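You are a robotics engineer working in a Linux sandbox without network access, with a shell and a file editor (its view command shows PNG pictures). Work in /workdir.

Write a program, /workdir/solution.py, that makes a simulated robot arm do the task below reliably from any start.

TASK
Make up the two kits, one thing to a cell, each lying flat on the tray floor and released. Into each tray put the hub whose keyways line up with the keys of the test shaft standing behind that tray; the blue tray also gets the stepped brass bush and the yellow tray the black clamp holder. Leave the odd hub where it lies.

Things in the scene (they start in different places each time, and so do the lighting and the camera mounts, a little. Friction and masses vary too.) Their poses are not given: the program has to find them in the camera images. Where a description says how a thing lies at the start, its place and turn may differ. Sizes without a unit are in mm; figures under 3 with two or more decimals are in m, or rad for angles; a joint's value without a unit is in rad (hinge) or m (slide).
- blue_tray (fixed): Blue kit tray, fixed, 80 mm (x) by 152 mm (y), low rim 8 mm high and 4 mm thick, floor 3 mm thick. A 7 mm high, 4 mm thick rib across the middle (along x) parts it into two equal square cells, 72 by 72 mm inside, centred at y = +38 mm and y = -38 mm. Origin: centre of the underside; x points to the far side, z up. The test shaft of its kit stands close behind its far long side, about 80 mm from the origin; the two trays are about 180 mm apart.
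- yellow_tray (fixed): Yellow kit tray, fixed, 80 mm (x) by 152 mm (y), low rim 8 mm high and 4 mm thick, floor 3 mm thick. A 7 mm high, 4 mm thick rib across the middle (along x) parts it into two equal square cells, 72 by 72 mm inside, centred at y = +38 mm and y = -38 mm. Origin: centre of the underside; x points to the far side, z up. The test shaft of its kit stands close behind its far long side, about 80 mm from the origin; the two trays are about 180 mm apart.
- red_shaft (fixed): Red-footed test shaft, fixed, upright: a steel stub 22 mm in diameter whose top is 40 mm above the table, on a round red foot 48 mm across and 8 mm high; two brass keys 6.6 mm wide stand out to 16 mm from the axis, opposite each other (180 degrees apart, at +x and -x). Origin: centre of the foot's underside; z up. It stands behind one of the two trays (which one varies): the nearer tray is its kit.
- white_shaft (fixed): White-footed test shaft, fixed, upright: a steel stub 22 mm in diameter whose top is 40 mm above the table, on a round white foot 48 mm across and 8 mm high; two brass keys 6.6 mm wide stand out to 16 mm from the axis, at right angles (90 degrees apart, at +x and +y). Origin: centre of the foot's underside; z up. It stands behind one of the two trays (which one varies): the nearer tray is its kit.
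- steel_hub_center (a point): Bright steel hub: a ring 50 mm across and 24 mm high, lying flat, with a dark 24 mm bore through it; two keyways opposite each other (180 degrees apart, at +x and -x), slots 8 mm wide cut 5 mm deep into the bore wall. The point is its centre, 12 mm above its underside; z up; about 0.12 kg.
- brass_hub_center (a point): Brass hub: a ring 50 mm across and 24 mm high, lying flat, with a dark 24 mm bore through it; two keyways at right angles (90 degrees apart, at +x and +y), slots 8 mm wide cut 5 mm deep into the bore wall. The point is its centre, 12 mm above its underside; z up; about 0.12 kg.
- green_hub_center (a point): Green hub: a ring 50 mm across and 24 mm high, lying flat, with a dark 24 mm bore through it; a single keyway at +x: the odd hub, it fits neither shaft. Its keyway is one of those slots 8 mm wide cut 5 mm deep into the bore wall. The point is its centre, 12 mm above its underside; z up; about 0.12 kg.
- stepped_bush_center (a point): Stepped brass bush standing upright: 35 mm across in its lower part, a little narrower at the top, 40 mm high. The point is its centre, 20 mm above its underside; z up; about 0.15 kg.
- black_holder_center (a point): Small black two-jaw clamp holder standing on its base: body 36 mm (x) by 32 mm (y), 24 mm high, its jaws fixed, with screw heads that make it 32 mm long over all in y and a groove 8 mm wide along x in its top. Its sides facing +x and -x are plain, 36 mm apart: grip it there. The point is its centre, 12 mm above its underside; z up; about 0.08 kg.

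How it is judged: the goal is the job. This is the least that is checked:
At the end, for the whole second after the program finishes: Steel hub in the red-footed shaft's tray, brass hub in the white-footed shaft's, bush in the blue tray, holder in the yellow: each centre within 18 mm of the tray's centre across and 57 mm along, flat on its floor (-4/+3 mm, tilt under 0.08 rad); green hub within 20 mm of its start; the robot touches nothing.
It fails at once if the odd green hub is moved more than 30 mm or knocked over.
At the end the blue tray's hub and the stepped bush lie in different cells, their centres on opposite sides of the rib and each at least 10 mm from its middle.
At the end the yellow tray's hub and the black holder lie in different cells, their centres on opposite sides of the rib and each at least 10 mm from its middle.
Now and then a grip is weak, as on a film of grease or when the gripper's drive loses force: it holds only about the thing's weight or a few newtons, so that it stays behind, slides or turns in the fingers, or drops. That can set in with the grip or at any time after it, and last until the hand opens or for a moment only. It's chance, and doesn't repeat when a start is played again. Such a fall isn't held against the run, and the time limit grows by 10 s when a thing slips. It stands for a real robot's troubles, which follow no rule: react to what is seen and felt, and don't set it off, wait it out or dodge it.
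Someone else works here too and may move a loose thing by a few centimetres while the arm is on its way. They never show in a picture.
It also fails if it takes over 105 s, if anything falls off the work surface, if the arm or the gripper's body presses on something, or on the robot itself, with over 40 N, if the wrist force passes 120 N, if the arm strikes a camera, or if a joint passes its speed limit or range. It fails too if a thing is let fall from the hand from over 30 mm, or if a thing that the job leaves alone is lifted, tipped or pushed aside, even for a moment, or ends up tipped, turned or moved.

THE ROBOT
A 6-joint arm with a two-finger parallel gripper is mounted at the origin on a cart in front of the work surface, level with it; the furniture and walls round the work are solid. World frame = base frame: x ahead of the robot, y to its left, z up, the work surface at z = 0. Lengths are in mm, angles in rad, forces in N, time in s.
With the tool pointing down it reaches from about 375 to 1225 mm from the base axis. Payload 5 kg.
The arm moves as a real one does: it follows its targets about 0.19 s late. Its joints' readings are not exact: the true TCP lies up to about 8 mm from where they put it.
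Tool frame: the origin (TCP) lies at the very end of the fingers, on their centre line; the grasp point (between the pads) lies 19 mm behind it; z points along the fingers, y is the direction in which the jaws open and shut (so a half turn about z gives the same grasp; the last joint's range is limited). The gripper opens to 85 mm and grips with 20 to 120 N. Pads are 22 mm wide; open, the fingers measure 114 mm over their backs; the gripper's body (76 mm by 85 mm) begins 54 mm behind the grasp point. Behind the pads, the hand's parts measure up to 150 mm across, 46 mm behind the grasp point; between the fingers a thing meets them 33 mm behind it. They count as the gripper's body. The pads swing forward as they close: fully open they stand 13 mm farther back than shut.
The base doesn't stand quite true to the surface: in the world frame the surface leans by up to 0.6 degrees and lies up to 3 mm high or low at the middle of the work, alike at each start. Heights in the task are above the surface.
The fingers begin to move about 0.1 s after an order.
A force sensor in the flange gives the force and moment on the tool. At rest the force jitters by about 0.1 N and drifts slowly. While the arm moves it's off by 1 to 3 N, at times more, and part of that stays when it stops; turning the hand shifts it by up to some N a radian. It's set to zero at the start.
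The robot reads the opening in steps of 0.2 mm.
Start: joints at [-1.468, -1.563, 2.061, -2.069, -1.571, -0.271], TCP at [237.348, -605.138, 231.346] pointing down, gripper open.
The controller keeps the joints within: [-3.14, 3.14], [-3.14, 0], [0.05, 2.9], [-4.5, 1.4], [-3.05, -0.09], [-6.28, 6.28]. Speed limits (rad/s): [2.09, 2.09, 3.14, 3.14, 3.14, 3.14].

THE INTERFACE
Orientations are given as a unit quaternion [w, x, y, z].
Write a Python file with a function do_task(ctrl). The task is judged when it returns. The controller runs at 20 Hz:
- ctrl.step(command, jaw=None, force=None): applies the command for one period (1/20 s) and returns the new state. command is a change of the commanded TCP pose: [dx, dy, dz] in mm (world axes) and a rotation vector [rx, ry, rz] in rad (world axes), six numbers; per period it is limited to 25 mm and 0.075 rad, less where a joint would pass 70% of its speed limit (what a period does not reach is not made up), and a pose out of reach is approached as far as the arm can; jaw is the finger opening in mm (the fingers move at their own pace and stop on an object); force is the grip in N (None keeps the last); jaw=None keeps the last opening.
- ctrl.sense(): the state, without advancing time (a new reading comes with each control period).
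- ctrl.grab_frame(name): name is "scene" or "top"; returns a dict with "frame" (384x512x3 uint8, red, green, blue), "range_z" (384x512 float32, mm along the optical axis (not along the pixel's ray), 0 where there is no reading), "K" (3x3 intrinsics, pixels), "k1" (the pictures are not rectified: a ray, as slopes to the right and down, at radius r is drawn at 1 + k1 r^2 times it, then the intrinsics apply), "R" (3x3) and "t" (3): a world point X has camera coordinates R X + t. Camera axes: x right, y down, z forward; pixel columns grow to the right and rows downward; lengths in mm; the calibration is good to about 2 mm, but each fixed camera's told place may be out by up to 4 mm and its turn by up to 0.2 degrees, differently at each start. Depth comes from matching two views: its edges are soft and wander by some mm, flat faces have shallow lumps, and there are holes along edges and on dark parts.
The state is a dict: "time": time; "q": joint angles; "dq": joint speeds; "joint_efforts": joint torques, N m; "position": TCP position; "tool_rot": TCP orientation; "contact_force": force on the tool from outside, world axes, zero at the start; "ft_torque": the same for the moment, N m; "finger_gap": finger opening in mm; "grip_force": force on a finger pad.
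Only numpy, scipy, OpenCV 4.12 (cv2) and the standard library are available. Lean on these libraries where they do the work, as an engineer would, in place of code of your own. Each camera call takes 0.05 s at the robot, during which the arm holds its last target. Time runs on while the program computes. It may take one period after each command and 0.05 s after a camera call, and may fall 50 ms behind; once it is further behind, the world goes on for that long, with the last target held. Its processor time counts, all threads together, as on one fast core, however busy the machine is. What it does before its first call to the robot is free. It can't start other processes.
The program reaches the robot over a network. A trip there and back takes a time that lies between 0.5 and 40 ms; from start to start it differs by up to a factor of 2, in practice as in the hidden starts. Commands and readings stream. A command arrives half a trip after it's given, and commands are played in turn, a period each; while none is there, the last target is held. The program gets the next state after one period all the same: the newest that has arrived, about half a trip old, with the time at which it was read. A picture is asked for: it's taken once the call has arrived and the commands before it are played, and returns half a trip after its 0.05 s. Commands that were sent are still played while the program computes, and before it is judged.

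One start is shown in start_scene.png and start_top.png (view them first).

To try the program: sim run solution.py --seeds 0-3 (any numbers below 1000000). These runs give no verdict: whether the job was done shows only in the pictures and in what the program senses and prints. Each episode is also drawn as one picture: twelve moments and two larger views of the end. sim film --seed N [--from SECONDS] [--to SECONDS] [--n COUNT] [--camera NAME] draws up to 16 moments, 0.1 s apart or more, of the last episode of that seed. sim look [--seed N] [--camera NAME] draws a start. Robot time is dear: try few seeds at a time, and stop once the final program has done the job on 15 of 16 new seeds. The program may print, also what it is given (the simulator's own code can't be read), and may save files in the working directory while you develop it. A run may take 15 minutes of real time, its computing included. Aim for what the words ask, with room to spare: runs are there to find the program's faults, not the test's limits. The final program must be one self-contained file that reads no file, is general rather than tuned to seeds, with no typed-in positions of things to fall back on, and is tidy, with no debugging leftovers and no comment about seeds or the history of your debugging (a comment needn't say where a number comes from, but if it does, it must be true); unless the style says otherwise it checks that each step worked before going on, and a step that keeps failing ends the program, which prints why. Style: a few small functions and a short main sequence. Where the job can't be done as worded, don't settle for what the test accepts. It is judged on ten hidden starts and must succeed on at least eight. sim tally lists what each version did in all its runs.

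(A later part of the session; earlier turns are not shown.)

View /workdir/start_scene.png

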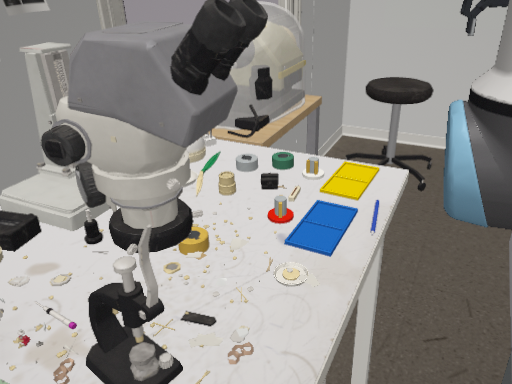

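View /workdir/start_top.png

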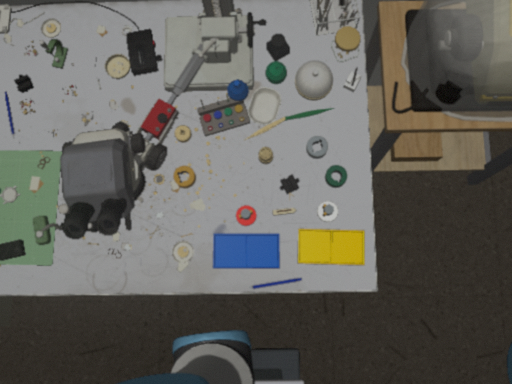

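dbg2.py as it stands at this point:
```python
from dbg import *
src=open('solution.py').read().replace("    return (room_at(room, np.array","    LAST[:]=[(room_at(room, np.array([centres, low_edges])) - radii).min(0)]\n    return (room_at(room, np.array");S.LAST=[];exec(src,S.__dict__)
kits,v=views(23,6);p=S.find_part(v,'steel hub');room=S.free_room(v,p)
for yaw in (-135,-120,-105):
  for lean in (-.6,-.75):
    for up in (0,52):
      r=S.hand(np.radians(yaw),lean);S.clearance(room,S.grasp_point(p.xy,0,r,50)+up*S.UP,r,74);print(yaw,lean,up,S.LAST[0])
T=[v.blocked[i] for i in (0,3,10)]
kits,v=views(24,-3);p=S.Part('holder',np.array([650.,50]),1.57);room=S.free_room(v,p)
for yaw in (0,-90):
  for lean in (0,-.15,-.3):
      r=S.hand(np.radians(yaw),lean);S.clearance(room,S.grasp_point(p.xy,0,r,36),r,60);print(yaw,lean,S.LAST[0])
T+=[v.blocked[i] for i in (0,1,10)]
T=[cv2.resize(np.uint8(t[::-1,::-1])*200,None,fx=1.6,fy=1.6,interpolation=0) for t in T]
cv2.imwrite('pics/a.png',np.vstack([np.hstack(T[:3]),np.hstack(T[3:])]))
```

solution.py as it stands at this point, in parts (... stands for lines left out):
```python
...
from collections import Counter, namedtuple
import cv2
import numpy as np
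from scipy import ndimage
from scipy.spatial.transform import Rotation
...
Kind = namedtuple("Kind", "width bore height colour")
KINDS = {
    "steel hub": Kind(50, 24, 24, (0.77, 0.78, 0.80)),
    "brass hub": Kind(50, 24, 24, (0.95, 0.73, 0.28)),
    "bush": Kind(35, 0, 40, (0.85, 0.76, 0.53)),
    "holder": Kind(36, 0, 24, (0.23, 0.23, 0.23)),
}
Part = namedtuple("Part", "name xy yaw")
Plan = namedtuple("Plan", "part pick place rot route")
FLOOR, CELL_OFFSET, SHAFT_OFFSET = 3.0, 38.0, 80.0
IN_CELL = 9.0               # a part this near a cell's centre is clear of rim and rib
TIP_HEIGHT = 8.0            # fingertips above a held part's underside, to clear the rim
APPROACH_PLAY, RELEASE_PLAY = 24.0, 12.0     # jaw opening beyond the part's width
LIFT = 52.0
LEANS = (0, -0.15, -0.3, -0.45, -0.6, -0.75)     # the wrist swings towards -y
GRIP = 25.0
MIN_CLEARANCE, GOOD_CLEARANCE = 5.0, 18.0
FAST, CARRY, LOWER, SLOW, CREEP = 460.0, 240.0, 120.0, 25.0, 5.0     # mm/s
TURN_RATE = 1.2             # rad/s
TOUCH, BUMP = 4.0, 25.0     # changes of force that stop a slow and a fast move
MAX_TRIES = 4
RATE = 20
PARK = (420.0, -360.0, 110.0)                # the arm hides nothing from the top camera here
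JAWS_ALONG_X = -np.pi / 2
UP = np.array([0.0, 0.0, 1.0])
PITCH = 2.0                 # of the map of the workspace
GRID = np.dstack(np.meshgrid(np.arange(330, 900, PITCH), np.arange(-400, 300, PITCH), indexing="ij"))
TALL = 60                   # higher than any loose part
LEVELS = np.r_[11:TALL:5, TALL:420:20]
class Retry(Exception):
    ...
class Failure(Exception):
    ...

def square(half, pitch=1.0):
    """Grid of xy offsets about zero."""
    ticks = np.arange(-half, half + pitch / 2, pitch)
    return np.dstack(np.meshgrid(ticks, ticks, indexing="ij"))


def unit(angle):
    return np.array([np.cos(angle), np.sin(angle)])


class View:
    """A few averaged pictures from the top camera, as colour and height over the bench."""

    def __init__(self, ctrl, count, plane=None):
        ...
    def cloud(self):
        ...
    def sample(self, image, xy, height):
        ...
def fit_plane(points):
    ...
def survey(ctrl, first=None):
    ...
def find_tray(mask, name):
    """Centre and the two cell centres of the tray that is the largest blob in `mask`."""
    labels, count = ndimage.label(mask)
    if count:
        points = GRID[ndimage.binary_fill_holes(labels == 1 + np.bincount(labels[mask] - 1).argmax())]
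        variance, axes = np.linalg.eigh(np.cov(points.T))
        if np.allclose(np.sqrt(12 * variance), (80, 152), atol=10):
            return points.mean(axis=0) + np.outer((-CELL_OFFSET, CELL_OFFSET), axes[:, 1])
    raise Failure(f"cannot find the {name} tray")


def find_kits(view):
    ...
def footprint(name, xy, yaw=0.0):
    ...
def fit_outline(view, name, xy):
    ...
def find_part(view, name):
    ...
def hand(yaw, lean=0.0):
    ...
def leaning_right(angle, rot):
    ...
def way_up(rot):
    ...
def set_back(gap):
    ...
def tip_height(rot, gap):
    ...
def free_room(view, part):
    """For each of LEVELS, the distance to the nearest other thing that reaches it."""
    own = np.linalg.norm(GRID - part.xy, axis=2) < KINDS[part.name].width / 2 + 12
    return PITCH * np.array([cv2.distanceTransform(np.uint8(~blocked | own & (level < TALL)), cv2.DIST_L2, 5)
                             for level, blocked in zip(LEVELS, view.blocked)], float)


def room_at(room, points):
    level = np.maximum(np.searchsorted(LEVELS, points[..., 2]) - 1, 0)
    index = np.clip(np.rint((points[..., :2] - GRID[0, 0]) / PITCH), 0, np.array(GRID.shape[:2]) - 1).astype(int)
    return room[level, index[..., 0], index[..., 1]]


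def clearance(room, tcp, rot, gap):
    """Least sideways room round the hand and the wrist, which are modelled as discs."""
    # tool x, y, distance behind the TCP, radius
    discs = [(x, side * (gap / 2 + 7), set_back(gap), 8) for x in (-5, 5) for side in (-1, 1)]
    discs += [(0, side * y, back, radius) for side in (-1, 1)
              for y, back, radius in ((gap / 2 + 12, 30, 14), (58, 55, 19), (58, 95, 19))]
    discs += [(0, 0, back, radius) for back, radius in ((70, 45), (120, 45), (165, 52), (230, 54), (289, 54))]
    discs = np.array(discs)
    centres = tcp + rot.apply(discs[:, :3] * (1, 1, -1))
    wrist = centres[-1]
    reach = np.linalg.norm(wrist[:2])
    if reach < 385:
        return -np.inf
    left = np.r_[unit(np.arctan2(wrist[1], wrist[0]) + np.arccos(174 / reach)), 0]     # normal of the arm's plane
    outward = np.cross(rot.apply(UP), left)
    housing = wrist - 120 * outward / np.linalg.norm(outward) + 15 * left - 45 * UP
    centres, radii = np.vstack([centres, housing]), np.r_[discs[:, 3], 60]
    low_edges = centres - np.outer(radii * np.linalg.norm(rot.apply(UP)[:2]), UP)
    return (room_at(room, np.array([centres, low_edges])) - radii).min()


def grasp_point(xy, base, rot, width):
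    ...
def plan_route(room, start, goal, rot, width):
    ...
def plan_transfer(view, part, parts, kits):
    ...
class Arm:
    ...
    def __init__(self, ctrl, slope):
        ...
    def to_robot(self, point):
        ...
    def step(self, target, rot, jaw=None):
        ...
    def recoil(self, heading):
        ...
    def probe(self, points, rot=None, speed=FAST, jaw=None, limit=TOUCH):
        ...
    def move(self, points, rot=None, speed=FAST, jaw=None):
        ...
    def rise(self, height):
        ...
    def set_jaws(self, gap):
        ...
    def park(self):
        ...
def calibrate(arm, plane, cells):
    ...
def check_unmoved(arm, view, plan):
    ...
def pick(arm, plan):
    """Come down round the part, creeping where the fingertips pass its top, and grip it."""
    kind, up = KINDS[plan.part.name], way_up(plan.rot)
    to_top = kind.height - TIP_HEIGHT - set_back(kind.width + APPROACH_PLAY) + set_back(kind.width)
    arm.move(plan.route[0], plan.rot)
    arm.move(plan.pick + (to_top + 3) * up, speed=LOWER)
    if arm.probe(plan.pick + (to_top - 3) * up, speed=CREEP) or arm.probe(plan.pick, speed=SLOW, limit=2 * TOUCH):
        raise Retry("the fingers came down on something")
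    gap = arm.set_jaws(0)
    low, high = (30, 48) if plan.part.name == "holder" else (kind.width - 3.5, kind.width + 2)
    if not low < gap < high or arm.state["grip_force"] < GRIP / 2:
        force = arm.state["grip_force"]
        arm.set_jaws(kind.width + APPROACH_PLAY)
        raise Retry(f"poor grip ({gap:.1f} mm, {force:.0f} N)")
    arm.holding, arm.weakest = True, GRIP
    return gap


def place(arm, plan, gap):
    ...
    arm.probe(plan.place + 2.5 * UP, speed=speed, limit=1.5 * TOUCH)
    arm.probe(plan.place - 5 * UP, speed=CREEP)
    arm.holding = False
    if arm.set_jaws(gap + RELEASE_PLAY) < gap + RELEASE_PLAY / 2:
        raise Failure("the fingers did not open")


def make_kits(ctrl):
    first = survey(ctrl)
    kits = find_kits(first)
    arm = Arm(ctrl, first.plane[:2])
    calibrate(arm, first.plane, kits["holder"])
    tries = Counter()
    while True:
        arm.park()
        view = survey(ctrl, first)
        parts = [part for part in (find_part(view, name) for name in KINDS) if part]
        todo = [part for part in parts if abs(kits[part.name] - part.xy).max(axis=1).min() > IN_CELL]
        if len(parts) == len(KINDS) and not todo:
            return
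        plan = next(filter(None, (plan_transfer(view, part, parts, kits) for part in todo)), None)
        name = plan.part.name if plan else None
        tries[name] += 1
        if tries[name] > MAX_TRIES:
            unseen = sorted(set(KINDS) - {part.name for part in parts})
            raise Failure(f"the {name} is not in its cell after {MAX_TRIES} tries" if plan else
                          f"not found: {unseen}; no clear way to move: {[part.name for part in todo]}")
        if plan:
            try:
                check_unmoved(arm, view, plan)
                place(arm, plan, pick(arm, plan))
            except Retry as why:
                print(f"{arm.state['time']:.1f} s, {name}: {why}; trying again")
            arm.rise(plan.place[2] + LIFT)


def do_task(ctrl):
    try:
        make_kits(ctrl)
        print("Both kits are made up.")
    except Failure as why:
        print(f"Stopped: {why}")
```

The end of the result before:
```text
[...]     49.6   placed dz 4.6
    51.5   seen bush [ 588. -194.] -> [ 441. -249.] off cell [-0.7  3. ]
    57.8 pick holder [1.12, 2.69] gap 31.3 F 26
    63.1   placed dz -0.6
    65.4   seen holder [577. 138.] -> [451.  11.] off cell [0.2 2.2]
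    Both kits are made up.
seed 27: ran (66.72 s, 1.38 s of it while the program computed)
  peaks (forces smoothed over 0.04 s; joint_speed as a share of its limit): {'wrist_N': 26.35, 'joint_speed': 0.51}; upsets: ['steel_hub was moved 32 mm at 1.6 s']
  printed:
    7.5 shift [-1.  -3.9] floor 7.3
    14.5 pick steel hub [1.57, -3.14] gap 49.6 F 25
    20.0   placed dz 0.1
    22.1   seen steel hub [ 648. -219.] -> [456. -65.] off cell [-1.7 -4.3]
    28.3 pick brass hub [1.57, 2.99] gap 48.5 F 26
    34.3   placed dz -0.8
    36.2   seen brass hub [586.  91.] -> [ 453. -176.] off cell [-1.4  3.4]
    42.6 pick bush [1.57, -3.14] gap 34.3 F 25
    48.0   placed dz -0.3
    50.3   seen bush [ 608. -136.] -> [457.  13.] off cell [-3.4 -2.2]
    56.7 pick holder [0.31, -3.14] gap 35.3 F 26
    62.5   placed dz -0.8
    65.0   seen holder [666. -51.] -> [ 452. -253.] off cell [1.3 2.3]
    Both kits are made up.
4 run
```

```bash
cd /workdir; python3 - <<'E'
t=open('solution.py').read()
def rep(a,b,n=1):
    global t
    assert t.count(a)==n,a
    t=t.replace(a,b)
rep('''    gap = arm.set_jaws(0)
    low, high = (30, 48) if plan.part.name == "holder" else (kind.width - 3.5, kind.width + 2)
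    if not low < gap < high or arm.state["grip_force"] < GRIP / 2:
        force = arm.state["grip_force"]
''','''    low, high = kind.width - 3.5, kind.width + 2
    if plan.part.name == "holder" and abs(plan.rot.apply((0, 1, 0))[:2] @ unit(plan.part.yaw)) < 0.5:
        print("No room for the hand at the holder's plain sides: gripping its screw-head sides.")
        low, high = 29, 48
    gap, force = arm.set_jaws(0), arm.state["grip_force"]
    if not low < gap < high or force < GRIP / 2:
''')
rep('''def make_kits(ctrl):
''','''# ---------------------------------------------------------------- the job

def make_kits(ctrl):
    """Move one part after another until a survey shows all four in their cells."""
''')
rep('''def do_task(ctrl):
''','''def do_task(ctrl):
''')
rep('''def unit(angle):
''','''def unit(angle):
    """Unit vector in the xy plane."""
''')
rep('''def room_at(room, points):
''','''def room_at(room, points):
    """Look up `free_room` at bench points."""
''')
rep('"""Centre and the two cell centres of the tray','"""The two cell centres of the tray')
rep('''    wrist = centres[-1]
    reach = np.linalg.norm(wrist[:2])
    if reach < 385:
''','''    wrist = centres[-1]
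    reach = np.linalg.norm(wrist[:2])
    if reach < 385:         # too near the base
''')
rep('''    left = np.r_[unit(np.arctan2(wrist[1], wrist[0]) + np.arccos(174 / reach)), 0]     # normal of the arm's plane
''','''    # the next joint's housing is 120 behind the wrist, which is 174 left of the arm's plane
    left = np.r_[unit(np.arctan2(wrist[1], wrist[0]) + np.arccos(174 / reach)), 0]
''')
open('solution.py','w').write(t)
E
sed -n 1,290p solution.py; wc -l solution.py; sim run solution.py --seeds 100-103 | grep -v drawn
```

```text
"""Make up two kits: a hub and one more part into the two cells of each tray.

Positions are in the bench frame: x and y as the top camera sees them, z the height above
the work surface. The arm is tied to that frame by touching a tray floor and by showing its
fingertips to the camera. Then it repeats: survey the bench, move one part that is not in
its cell. Lengths are in mm, angles in rad, forces in N.
"""
from collections import Counter, namedtuple

import cv2
import numpy as np
from scipy import ndimage
from scipy.spatial.transform import Rotation

# colour is the top face's red, green and blue relative to the work surface's
Kind = namedtuple("Kind", "width bore height colour")
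KINDS = {
    "steel hub": Kind(50, 24, 24, (0.77, 0.78, 0.80)),
    "brass hub": Kind(50, 24, 24, (0.95, 0.73, 0.28)),
    "bush": Kind(35, 0, 40, (0.85, 0.76, 0.53)),
    "holder": Kind(36, 0, 24, (0.23, 0.23, 0.23)),
}
Part = namedtuple("Part", "name xy yaw")
Plan = namedtuple("Plan", "part pick place rot route")

FLOOR, CELL_OFFSET, SHAFT_OFFSET = 3.0, 38.0, 80.0
IN_CELL = 9.0               # a part this near a cell's centre is clear of rim and rib
TIP_HEIGHT = 8.0            # fingertips above a held part's underside, to clear the rim
APPROACH_PLAY, RELEASE_PLAY = 24.0, 12.0     # jaw opening beyond the part's width
LIFT = 52.0
LEANS = (0, -0.15, -0.3, -0.45, -0.6, -0.75)     # the wrist swings towards -y
GRIP = 25.0
MIN_CLEARANCE, GOOD_CLEARANCE = 5.0, 18.0
FAST, CARRY, LOWER, SLOW, CREEP = 460.0, 240.0, 120.0, 25.0, 5.0     # mm/s
TURN_RATE = 1.2             # rad/s
TOUCH, BUMP = 4.0, 25.0     # changes of force that stop a slow and a fast move
MAX_TRIES = 4
RATE = 20
PARK = (420.0, -360.0, 110.0)                # the arm hides nothing from the top camera here
JAWS_ALONG_X = -np.pi / 2
UP = np.array([0.0, 0.0, 1.0])

PITCH = 2.0                 # of the map of the workspace
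GRID = np.dstack(np.meshgrid(np.arange(330, 900, PITCH), np.arange(-400, 300, PITCH), indexing="ij"))
TALL = 60                   # higher than any loose part
LEVELS = np.r_[11:TALL:5, TALL:420:20]


class Retry(Exception):
    """A step failed with nothing held aloft: look again and have another go."""


class Failure(Exception):
    """The job cannot go on."""


# ---------------------------------------------------------------- seeing

def square(half, pitch=1.0):
    """Grid of xy offsets about zero."""
    ticks = np.arange(-half, half + pitch / 2, pitch)
    return np.dstack(np.meshgrid(ticks, ticks, indexing="ij"))


def unit(angle):
    """Unit vector in the xy plane."""
    return np.array([np.cos(angle), np.sin(angle)])


class View:
    """A few averaged pictures from the top camera, as colour and height over the bench."""

    def __init__(self, ctrl, count, plane=None):
        frames = [ctrl.grab_frame("top") for _ in range(count)]
        self.K, self.R, self.t = (np.array(frames[0][key], float) for key in ("K", "R", "t"))
        self.distortion = np.array([frames[0]["k1"], 0, 0, 0], float)
        self.eye = -self.R.T @ self.t
        self.colour = np.mean([f["frame"] for f in frames], axis=0, dtype=np.float32)
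        self.ranges = np.array([f["range_z"] for f in frames])
        self.plane = plane

    def cloud(self):
        """A world point for each pixel, holes filled from the nearest reading."""
        seen = (self.ranges > 0).sum(axis=0)
        depth = (self.ranges.sum(axis=0) / np.maximum(seen, 1)).astype(np.float32)
        nearest = ndimage.distance_transform_edt(seen == 0, return_distances=False, return_indices=True)
        depth = cv2.medianBlur(depth[tuple(nearest)], 3)
        pixels = np.dstack(np.indices(depth.shape, np.float32)[::-1]).reshape(-1, 1, 2)
        rays = cv2.undistortPoints(pixels, self.K, self.distortion).reshape(*depth.shape, 2)
        return np.dstack([rays * depth[..., None], depth]) @ self.R + self.eye

    def sample(self, image, xy, height):
        """What `image` shows at the bench points xy, `height` above the surface."""
        point = np.dstack([xy, xy @ self.plane[:2] + self.plane[2] + height]) @ self.R.T + self.t
        ray = point[..., :2] / point[..., 2:]
        ray *= 1 + self.distortion[0] * (ray ** 2).sum(axis=2, keepdims=True)
        pixel = ray * np.diag(self.K)[:2] + self.K[:2, 2]
        return cv2.remap(image, pixel.astype(np.float32), None, cv2.INTER_LINEAR)


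def fit_plane(points):
    """The work surface as z = a x + b y + c."""
    points = points[abs(points[:, 2]) < 20][::5]
    for _ in range(4):
        design = np.c_[points[:, :2], np.ones(len(points))]
        plane = np.linalg.lstsq(design, points[:, 2], rcond=None)[0]
        error = points[:, 2] - design @ plane
        points = points[abs(error) < 2 * error.std()]
    return plane


def survey(ctrl, first=None):
    """Look at the whole bench; adds each pixel's height and the blocked space to the view.

    The surface and the tall things are kept from the first survey, which the arm is not in.
    """
    view = View(ctrl, 3)
    cloud = view.cloud()
    mapped = ((cloud[..., :2] > GRID[0, 0]) & (cloud[..., :2] < GRID[-1, -1])).all(axis=2)
    view.plane = first.plane if first else fit_plane(cloud[mapped])
    view.height = (cloud[..., 2] - cloud[..., :2] @ view.plane[:2] - view.plane[2]).astype(np.float32)
    view.colour -= np.percentile(view.colour[::2, ::2], 0.5)      # haze lifts the blacks
    view.colour /= np.median(view.colour[mapped & (abs(view.height) < 3)], axis=0)
    if first:
        view.height = np.where(view.height < TALL, view.height, first.height)
    # whatever lies behind a seen surface counts as solid
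    view.blocked = np.array([first.blocked[i] if first and level >= TALL else
                             view.sample(view.height, GRID, level) > level for i, level in enumerate(LEVELS)])
    return view


def find_tray(mask, name):
    """The two cell centres of the tray that is the largest blob in `mask`."""
    labels, count = ndimage.label(mask)
    if count:
        points = GRID[ndimage.binary_fill_holes(labels == 1 + np.bincount(labels[mask] - 1).argmax())]
        variance, axes = np.linalg.eigh(np.cov(points.T))
        if np.allclose(np.sqrt(12 * variance), (80, 152), atol=10):
            return points.mean(axis=0) + np.outer((-CELL_OFFSET, CELL_OFFSET), axes[:, 1])
    raise Failure(f"cannot find the {name} tray")


def find_kits(view):
    """For each part, the two cell centres of the tray it belongs in."""
    red, green, blue = cv2.split(view.sample(view.colour, GRID, 4))
    blue_tray = find_tray(blue - red > 0.3, "blue")
    yellow_tray = find_tray(np.minimum(red, green) - blue > 0.45, "yellow")
    foot = GRID[red - np.maximum(green, blue) > 0.45]
    by_blue, by_yellow = (np.sum(np.linalg.norm(foot - tray.mean(axis=0) - (SHAFT_OFFSET, 0), axis=1) < 40)
                          for tray in (blue_tray, yellow_tray))
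    if abs(by_blue - by_yellow) < 80:
        raise Failure("cannot tell which tray has the red-footed shaft")
    red_kit, white_kit = (blue_tray, yellow_tray) if by_blue > by_yellow else (yellow_tray, blue_tray)
    return {"steel hub": red_kit, "brass hub": white_kit, "bush": blue_tray, "holder": yellow_tray}


def footprint(name, xy, yaw=0.0):
    """1 where the offsets xy lie on the part, else 0."""
    if name == "holder":
        x, y = abs(xy @ unit(yaw)), abs(xy @ unit(yaw + np.pi / 2))
        return np.float32((x <= 18) & (y <= 16) | (x <= 4) & (y <= 23))     # body, screw heads
    across = 2 * np.linalg.norm(xy, axis=2)
    return np.float32((across >= KINDS[name].bore) & (across <= KINDS[name].width))


def fit_outline(view, name, xy):
    """Match the part's silhouette near xy; None if it is not there."""
    kind, reach = KINDS[name], 9
    patch = square(30 + reach)
    colour = view.sample(view.colour, xy + patch, kind.height / 2)
    ground = np.median(colour[abs(np.linalg.norm(patch, axis=2) - kind.width / 2 - 8) < 3], axis=0)
    contrast = np.linalg.norm(colour - ground, axis=2)
    contrast = np.minimum(contrast, np.median(contrast[footprint(name, patch) > 0]))
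    best_score, best = 0.7, None
    for yaw in np.radians(np.arange(0, 180, 4)) if name == "holder" else [0.0]:
        shape = cv2.GaussianBlur(footprint(name, square(30), yaw), None, 1.5)
        _, score, _, (col, row) = cv2.minMaxLoc(cv2.matchTemplate(contrast, shape, cv2.TM_CCOEFF_NORMED))
        if score > best_score:
            best_score, best = score, Part(name, xy + (row - reach, col - reach), yaw)
    return best


def find_part(view, name):
    """The place that best fits the part's relief and colour; None if none fits."""
    kind, patch = KINDS[name], square(32, PITCH)
    height = np.clip(view.sample(view.height, GRID, kind.height), -10, 60)
    shape = cv2.GaussianBlur(footprint(name, patch), None, 1.5)
    relief, face = shape * kind.height, np.float32(shape > 0.8)
    window = np.float32(np.linalg.norm(patch, axis=2) < kind.width / 2 + 7)
    window /= window.sum()
    misfit = (cv2.filter2D(height ** 2, -1, window) - 2 * cv2.filter2D(height, -1, window * relief)
              + (window * relief ** 2).sum())
    colour = cv2.filter2D(view.sample(view.colour, GRID, kind.height), -1, face / face.sum())
    off = colour - kind.colour
    cost = np.sqrt(abs(misfit)) + 20 * abs(off.mean(axis=2)) + 60 * off.std(axis=2)     # tint counts most
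    spots = (cost == ndimage.minimum_filter(cost, 21)) & (cost < 14)
    ranked = GRID[spots][np.argsort(cost[spots])]
    return next(filter(None, (fit_outline(view, name, xy) for xy in ranked[:4])), None)


# ---------------------------------------------------------------- planning

def hand(yaw, lean=0.0):
    """Tool pointing down, turned by `yaw`, then leaning about its jaw axis."""
    return Rotation.from_euler("ZXY", [yaw, np.pi, lean])


def leaning_right(angle, rot):
    """`rot` tipped so that the wrist swings towards -y."""
    return Rotation.from_euler("x", angle) * rot


def way_up(rot):
    """The hand's way in and out, per mm of height: slanted with its lean, to pass under overhangs."""
    return UP - rot.apply(UP) * (0.8, 0.8, 0)


def set_back(gap):
    """How far the fingertips stand behind the TCP at this opening."""
    return 13 * (gap / 85) ** 2.5


def tip_height(rot, gap):
    """Height of the fingers' lowest corner relative to the TCP."""
    rise = abs(rot.as_matrix()[2])
    return set_back(gap) * rise[2] - 11 * rise[0]


def free_room(view, part):
    """For each of LEVELS, the distance to the nearest other thing that reaches it."""
    own = np.linalg.norm(GRID - part.xy, axis=2) < KINDS[part.name].width / 2 + 12
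    return PITCH * np.array([cv2.distanceTransform(np.uint8(~blocked | own & (level < TALL)), cv2.DIST_L2, 5)
                             for level, blocked in zip(LEVELS, view.blocked)], float)


def room_at(room, points):
    """Look up `free_room` at bench points."""
    level = np.maximum(np.searchsorted(LEVELS, points[..., 2]) - 1, 0)
    index = np.clip(np.rint((points[..., :2] - GRID[0, 0]) / PITCH), 0, np.array(GRID.shape[:2]) - 1).astype(int)
    return room[level, index[..., 0], index[..., 1]]


def clearance(room, tcp, rot, gap):
    """Least sideways room round the hand and the wrist, which are modelled as discs."""
    # tool x, y, distance behind the TCP, radius
    discs = [(x, side * (gap / 2 + 7), set_back(gap), 8) for x in (-5, 5) for side in (-1, 1)]
    discs += [(0, side * y, back, radius) for side in (-1, 1)
              for y, back, radius in ((gap / 2 + 12, 30, 14), (58, 55, 19), (58, 95, 19))]
    discs += [(0, 0, back, radius) for back, radius in ((70, 45), (120, 45), (165, 52), (230, 54), (289, 54))]
    discs = np.array(discs)
    centres = tcp + rot.apply(discs[:, :3] * (1, 1, -1))
    wrist = centres[-1]
    reach = np.linalg.norm(wrist[:2])
    if reach < 385:         # too near the base
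        return -np.inf
    # the next joint's housing is 120 behind the wrist, which is 174 left of the arm's plane
    left = np.r_[unit(np.arctan2(wrist[1], wrist[0]) + np.arccos(174 / reach)), 0]
    outward = np.cross(rot.apply(UP), left)
    housing = wrist - 120 * outward / np.linalg.norm(outward) + 15 * left - 45 * UP
    centres, radii = np.vstack([centres, housing]), np.r_[discs[:, 3], 60]
    low_edges = centres - np.outer(radii * np.linalg.norm(rot.apply(UP)[:2]), UP)
    return (room_at(room, np.array([centres, low_edges])) - radii).min()


def grasp_point(xy, base, rot, width):
    """TCP position for holding a part whose underside is at height `base`."""
    return np.r_[xy + rot.apply(10 * UP)[:2], base + TIP_HEIGHT - tip_height(rot, width)]


def plan_route(room, start, goal, rot, width):
    """A curve from start to goal that keeps the load from passing over other things."""
    low, high = np.minimum(start, goal)[:2] - (50, 20), np.maximum(start, goal)[:2] + (30, 0)
    knots = np.dstack(np.meshgrid(*np.linspace(low, high, 6).T)).reshape(-1, 2)
    knots = np.c_[knots, np.full(len(knots), goal[2])]
    u = np.linspace(0, 1, 30)[:, None]
    curves = ((1 - u) ** 3 * start + 3 * u * (1 - u) ** 2 * knots[:, None, None]
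              + 3 * u ** 2 * (1 - u) * knots[None, :, None] + u ** 3 * goal).reshape(-1, len(u), 3)
    overlap = np.maximum(width / 2 + 15 - room_at(room, curves[:, 1:] * (1, 1, 0) + 16 * UP), 0)
    cost = (np.linalg.norm(np.diff(curves, axis=1), axis=2) * (1 + overlap / 4)).sum(axis=1)
    for curve in curves[np.argsort(cost)[:100]]:
        if all(clearance(room, point, rot, width) > MIN_CLEARANCE for point in curve[::3]):
            return curve
    return None


def plan_transfer(view, part, parts, kits):
    """Choose a free cell and a hand pose with room at both ends; None if there is none."""
    width, room = KINDS[part.name].width, free_room(view, part)
    others = [other.xy for other in parts if other is not part]
    cells = [cell for cell in kits[part.name] if all(np.linalg.norm(cell - xy) > 55 for xy in others)]
504 solution.py
seed 100: ran (64.79 s, 1.74 s of it while the program computed)
  peaks (forces smoothed over 0.04 s; joint_speed as a share of its limit): {'wrist_N': 23.39, 'joint_speed': 0.59}
  printed:
    Both kits are made up.
seed 101: ran (73.53 s, 2.58 s of it while the program computed)
  peaks (forces smoothed over 0.04 s; joint_speed as a share of its limit): {'wrist_N': 26.03, 'joint_speed': 0.52}
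  printed:
    15.6 s, steel hub: it slipped out of the fingers; trying again
    Both kits are made up.
seed 102: ran (75.81 s, 2.04 s of it while the program computed)
  peaks (forces smoothed over 0.04 s; joint_speed as a share of its limit): {'wrist_N': 25.5, 'joint_speed': 0.47}; upsets: ['steel_hub was moved 26 mm at 1.6 s']
  printed:
    29.4 s, brass hub: it slipped out of the fingers; trying again
    Both kits are made up.
seed 103: ran (69.27 s, 2.15 s of it while the program computed)
  peaks (forces smoothed over 0.04 s; joint_speed as a share of its limit): {'wrist_N': 27.38, 'joint_speed': 0.52}; upsets: ['steel_hub was moved 18 mm at 10.1 s']
  printed:
    10.6 s, steel hub: it has been moved; trying again
    Both kits are made up.
4 run
```

```bash
cd /workdir; sim run solution.py --seeds 104-109 | grep -v drawn
cat > mont.py <<'E'
import cv2,glob,sys,numpy as np,os
T=[]
for s in sys.argv[1:]:
    f=max(glob.glob(f'pics/film_*_{s}.png'),key=os.path.getmtime);im=cv2.imread(f)
    a=cv2.resize(im[675+130:675+350,170:450],(420,330),interpolation=cv2.INTER_CUBIC);b=cv2.resize(im[675+150:675+350,600+240:600+490],(412,330),interpolation=cv2.INTER_CUBIC)
    t=np.hstack([a,b]);cv2.putText(t,s,(5,320),0,.8,(0,0,255),2);T.append(t)
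T+=[T[0]*0]*(len(T)%2)
cv2.imwrite('pics/a.png',np.vstack([np.hstack(T[i:i+2]) for i in range(0,len(T),2)]))
E
python3 mont.py $(seq 100 109)
```

View /workdir/pics/a.png

```text
seed 104: ran (67.62 s, 2.09 s of it while the program computed)
  peaks (forces smoothed over 0.04 s; joint_speed as a share of its limit): {'wrist_N': 25.99, 'joint_speed': 0.45}
  printed:
    Both kits are made up.
seed 105: ran (65.33 s, 1.66 s of it while the program computed)
  peaks (forces smoothed over 0.04 s; joint_speed as a share of its limit): {'wrist_N': 25.52, 'joint_speed': 0.47}; upsets: ['steel_hub was moved 29 mm at 3.1 s']
  printed:
    Both kits are made up.
seed 106: ran (76.0 s, 2.61 s of it while the program computed)
  peaks (forces smoothed over 0.04 s; joint_speed as a share of its limit): {'wrist_N': 25.67, 'joint_speed': 0.49}
  printed:
    16.1 s, steel hub: it slipped out of the fingers; trying again
    Both kits are made up.
seed 107: ran (75.38 s, 2.18 s of it while the program computed)
  peaks (forces smoothed over 0.04 s; joint_speed as a share of its limit): {'wrist_N': 40.98, 'joint_speed': 0.47}
  printed:
    57.5 s, holder: it slipped out of the fingers; trying again
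    Both kits are made up.
seed 108: ran (68.22 s, 1.68 s of it while the program computed)
  peaks (forces smoothed over 0.04 s; joint_speed as a share of its limit): {'wrist_N': 41.21, 'joint_speed': 0.61}; upsets: ['steel_hub was moved 27 mm at 2.2 s']
  printed:
    Both kits are made up.
seed 109: ran (73.06 s, 2.23 s of it while the program computed)
  peaks (forces smoothed over 0.04 s; joint_speed as a share of its limit): {'wrist_N': 25.97, 'joint_speed': 0.44}
  printed:
    15.4 s, steel hub: it slipped out of the fingers; trying again
    Both kits are made up.
6 run
```

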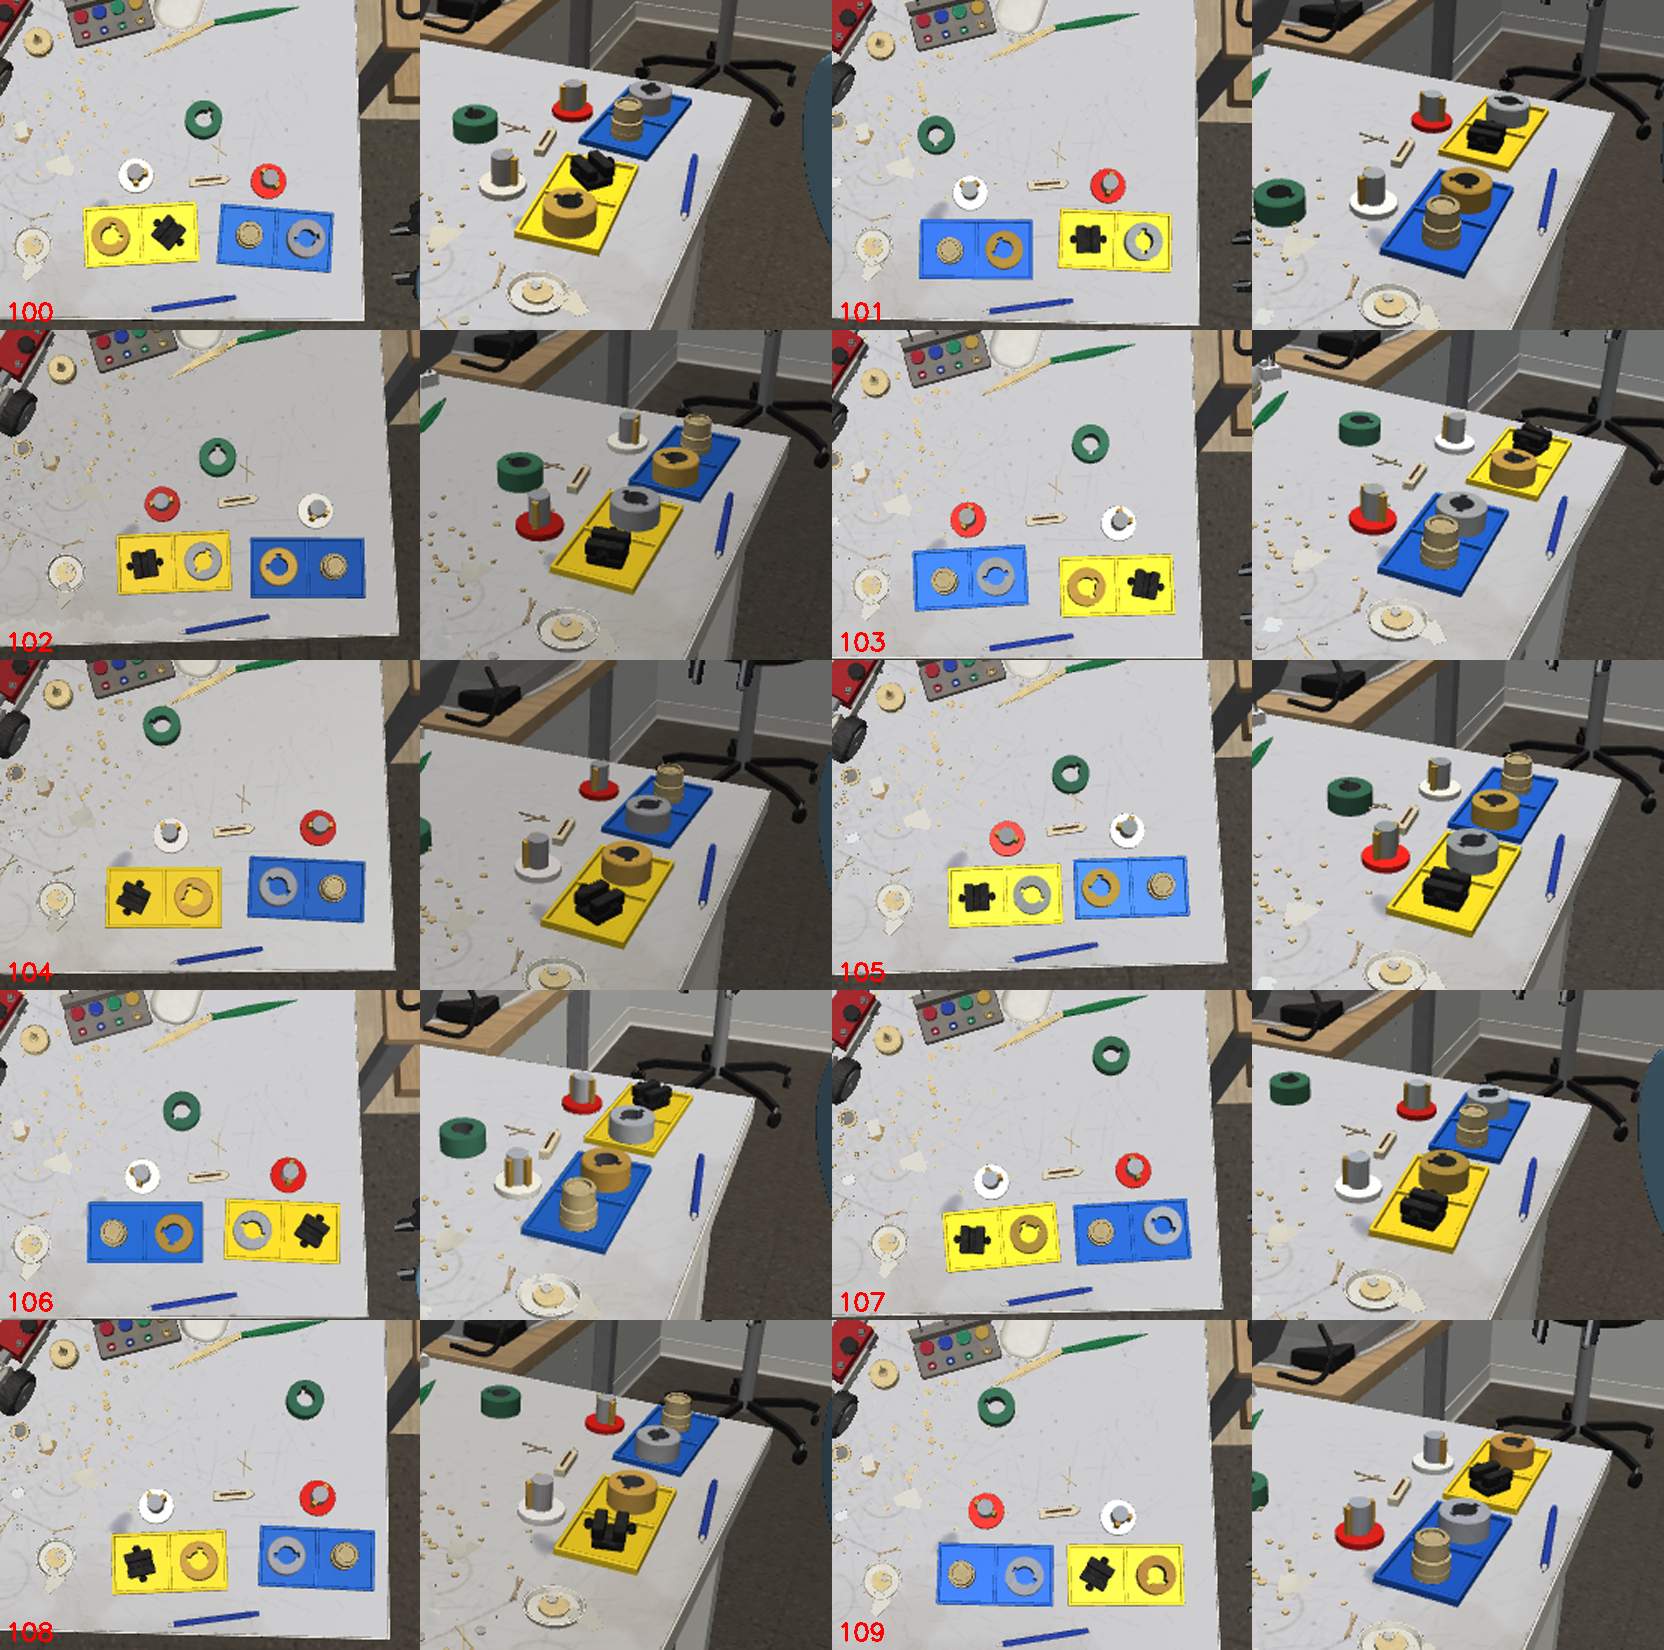

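```bash
cd /workdir; sim run solution.py --seeds 110-115 | grep -v drawn; python3 mont.py $(seq 110 115); sim tally
```

View /workdir/pics/a.png

```text
seed 110: ran (65.85 s, 1.78 s of it while the program computed)
  peaks (forces smoothed over 0.04 s; joint_speed as a share of its limit): {'wrist_N': 26.34, 'joint_speed': 0.47}
  printed:
    Both kits are made up.
seed 111: ran (65.25 s, 1.77 s of it while the program computed)
  peaks (forces smoothed over 0.04 s; joint_speed as a share of its limit): {'wrist_N': 21.83, 'joint_speed': 0.44}
  printed:
    No room for the hand at the holder's plain sides: gripping its screw-head sides.
    Both kits are made up.
seed 112: ran (65.51 s, 1.98 s of it while the program computed)
  peaks (forces smoothed over 0.04 s; joint_speed as a share of its limit): {'wrist_N': 25.99, 'joint_speed': 0.63}
  printed:
    Both kits are made up.
seed 113: ran (66.73 s, 1.81 s of it while the program computed)
  peaks (forces smoothed over 0.04 s; joint_speed as a share of its limit): {'wrist_N': 27.29, 'joint_speed': 0.48}
  printed:
    Both kits are made up.
seed 114: ran (78.29 s, 2.04 s of it while the program computed)
  peaks (forces smoothed over 0.04 s; joint_speed as a share of its limit): {'wrist_N': 24.8, 'joint_speed': 0.58}
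  printed:
    60.1 s, holder: it slipped out of the fingers; trying again
    Both kits are made up.
seed 115: ran (66.08 s, 1.96 s of it while the program computed)
  peaks (forces smoothed over 0.04 s; joint_speed as a share of its limit): {'wrist_N': 26.74, 'joint_speed': 0.47}
  printed:
    Both kits are made up.
6 run
version 1, grab.py: 2 runs, on seeds 0-1; peak wrist force 0 N, highest fall 0 mm, largest shift of a thing to be left alone 0 mm
version 2, grab.py: 12 runs, on seeds 0-11; peak wrist force 0 N, highest fall 0 mm, largest shift of a thing to be left alone 0 mm
version 3, exp1.py: 1 runs, on seeds 0; peak wrist force 121 N, highest fall 0 mm, largest shift of a thing to be left alone 0 mm
version 4, exp1.py: 1 runs, on seeds 0; peak wrist force 14 N, highest fall 0 mm, largest shift of a thing to be left alone 0 mm
version 5, dev.py: 2 runs, on seeds 0-1; peak wrist force 28 N, highest fall 0 mm, largest shift of a thing to be left alone 0 mm
version 6, dev.py: 4 runs, on seeds 0,2,7-8; peak wrist force 27 N, highest fall 21 mm, largest shift of a thing to be left alone 0 mm
version 7, dev.py: 6 runs, on seeds 20-25; peak wrist force 51 N, highest fall 3 mm, largest shift of a thing to be left alone 0 mm
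version 8, dev.py: 4 runs, on seeds 22-23,26-27; peak wrist force 26 N, highest fall 0 mm, largest shift of a thing to be left alone 0 mm
version 9, solution.py as it stands: 16 runs, on seeds 100-115; peak wrist force 41 N, highest fall 0 mm, largest shift of a thing to be left alone 0 mm
```

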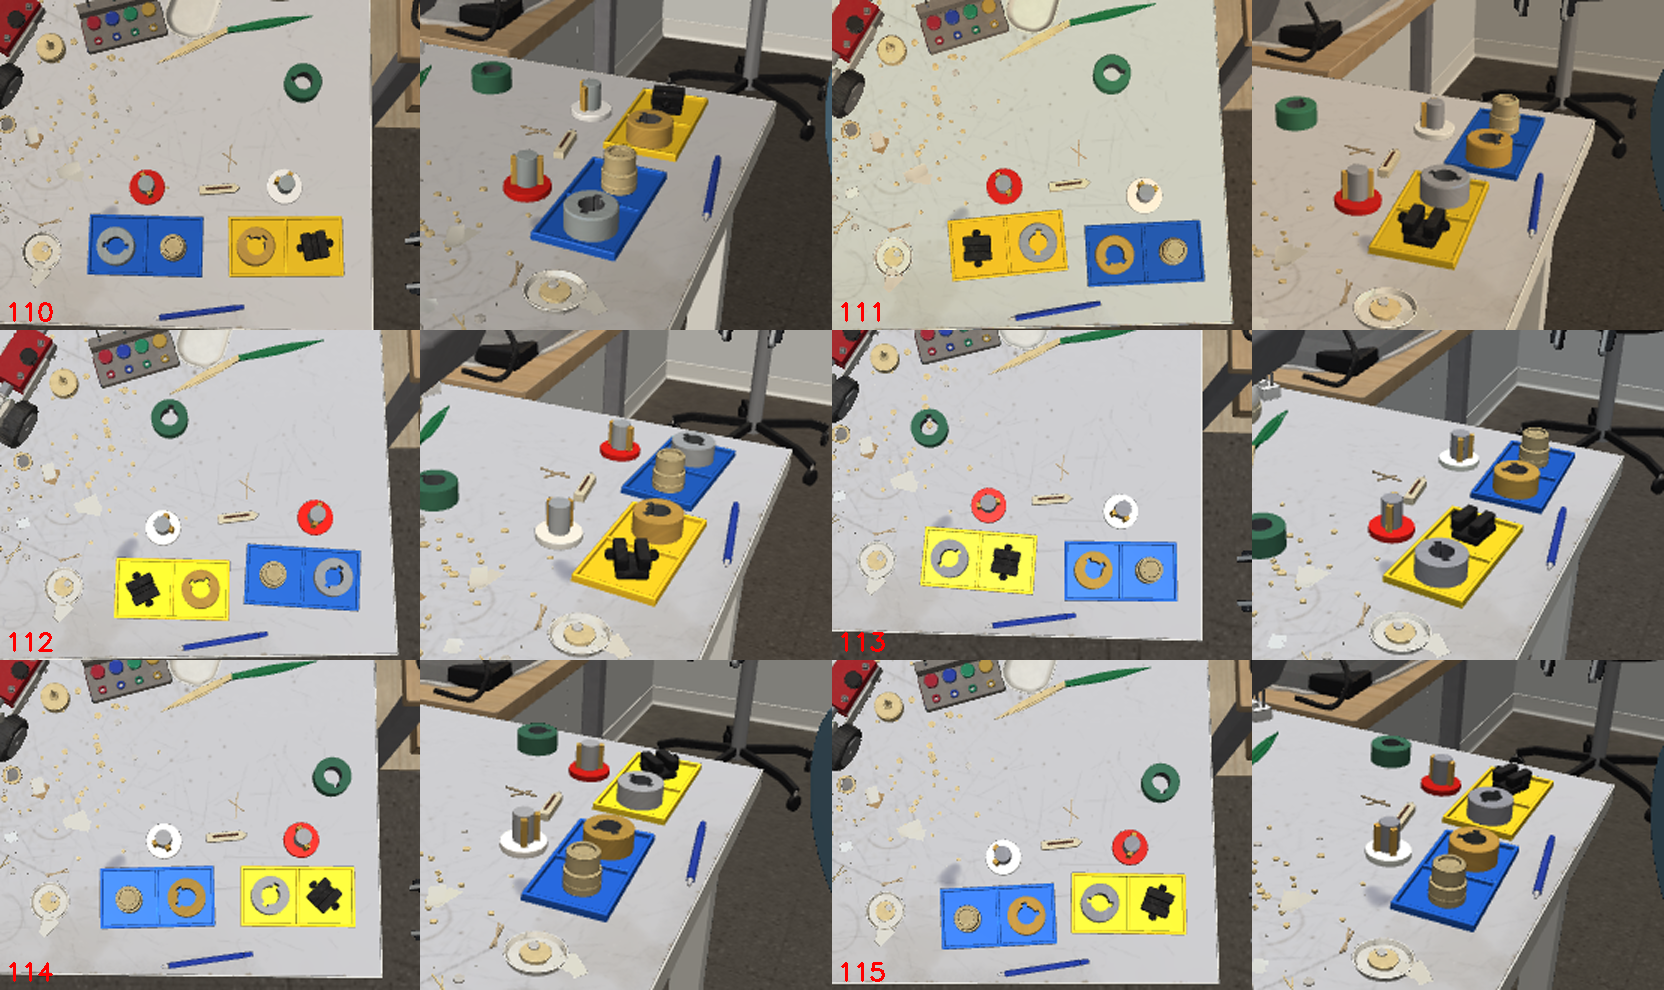

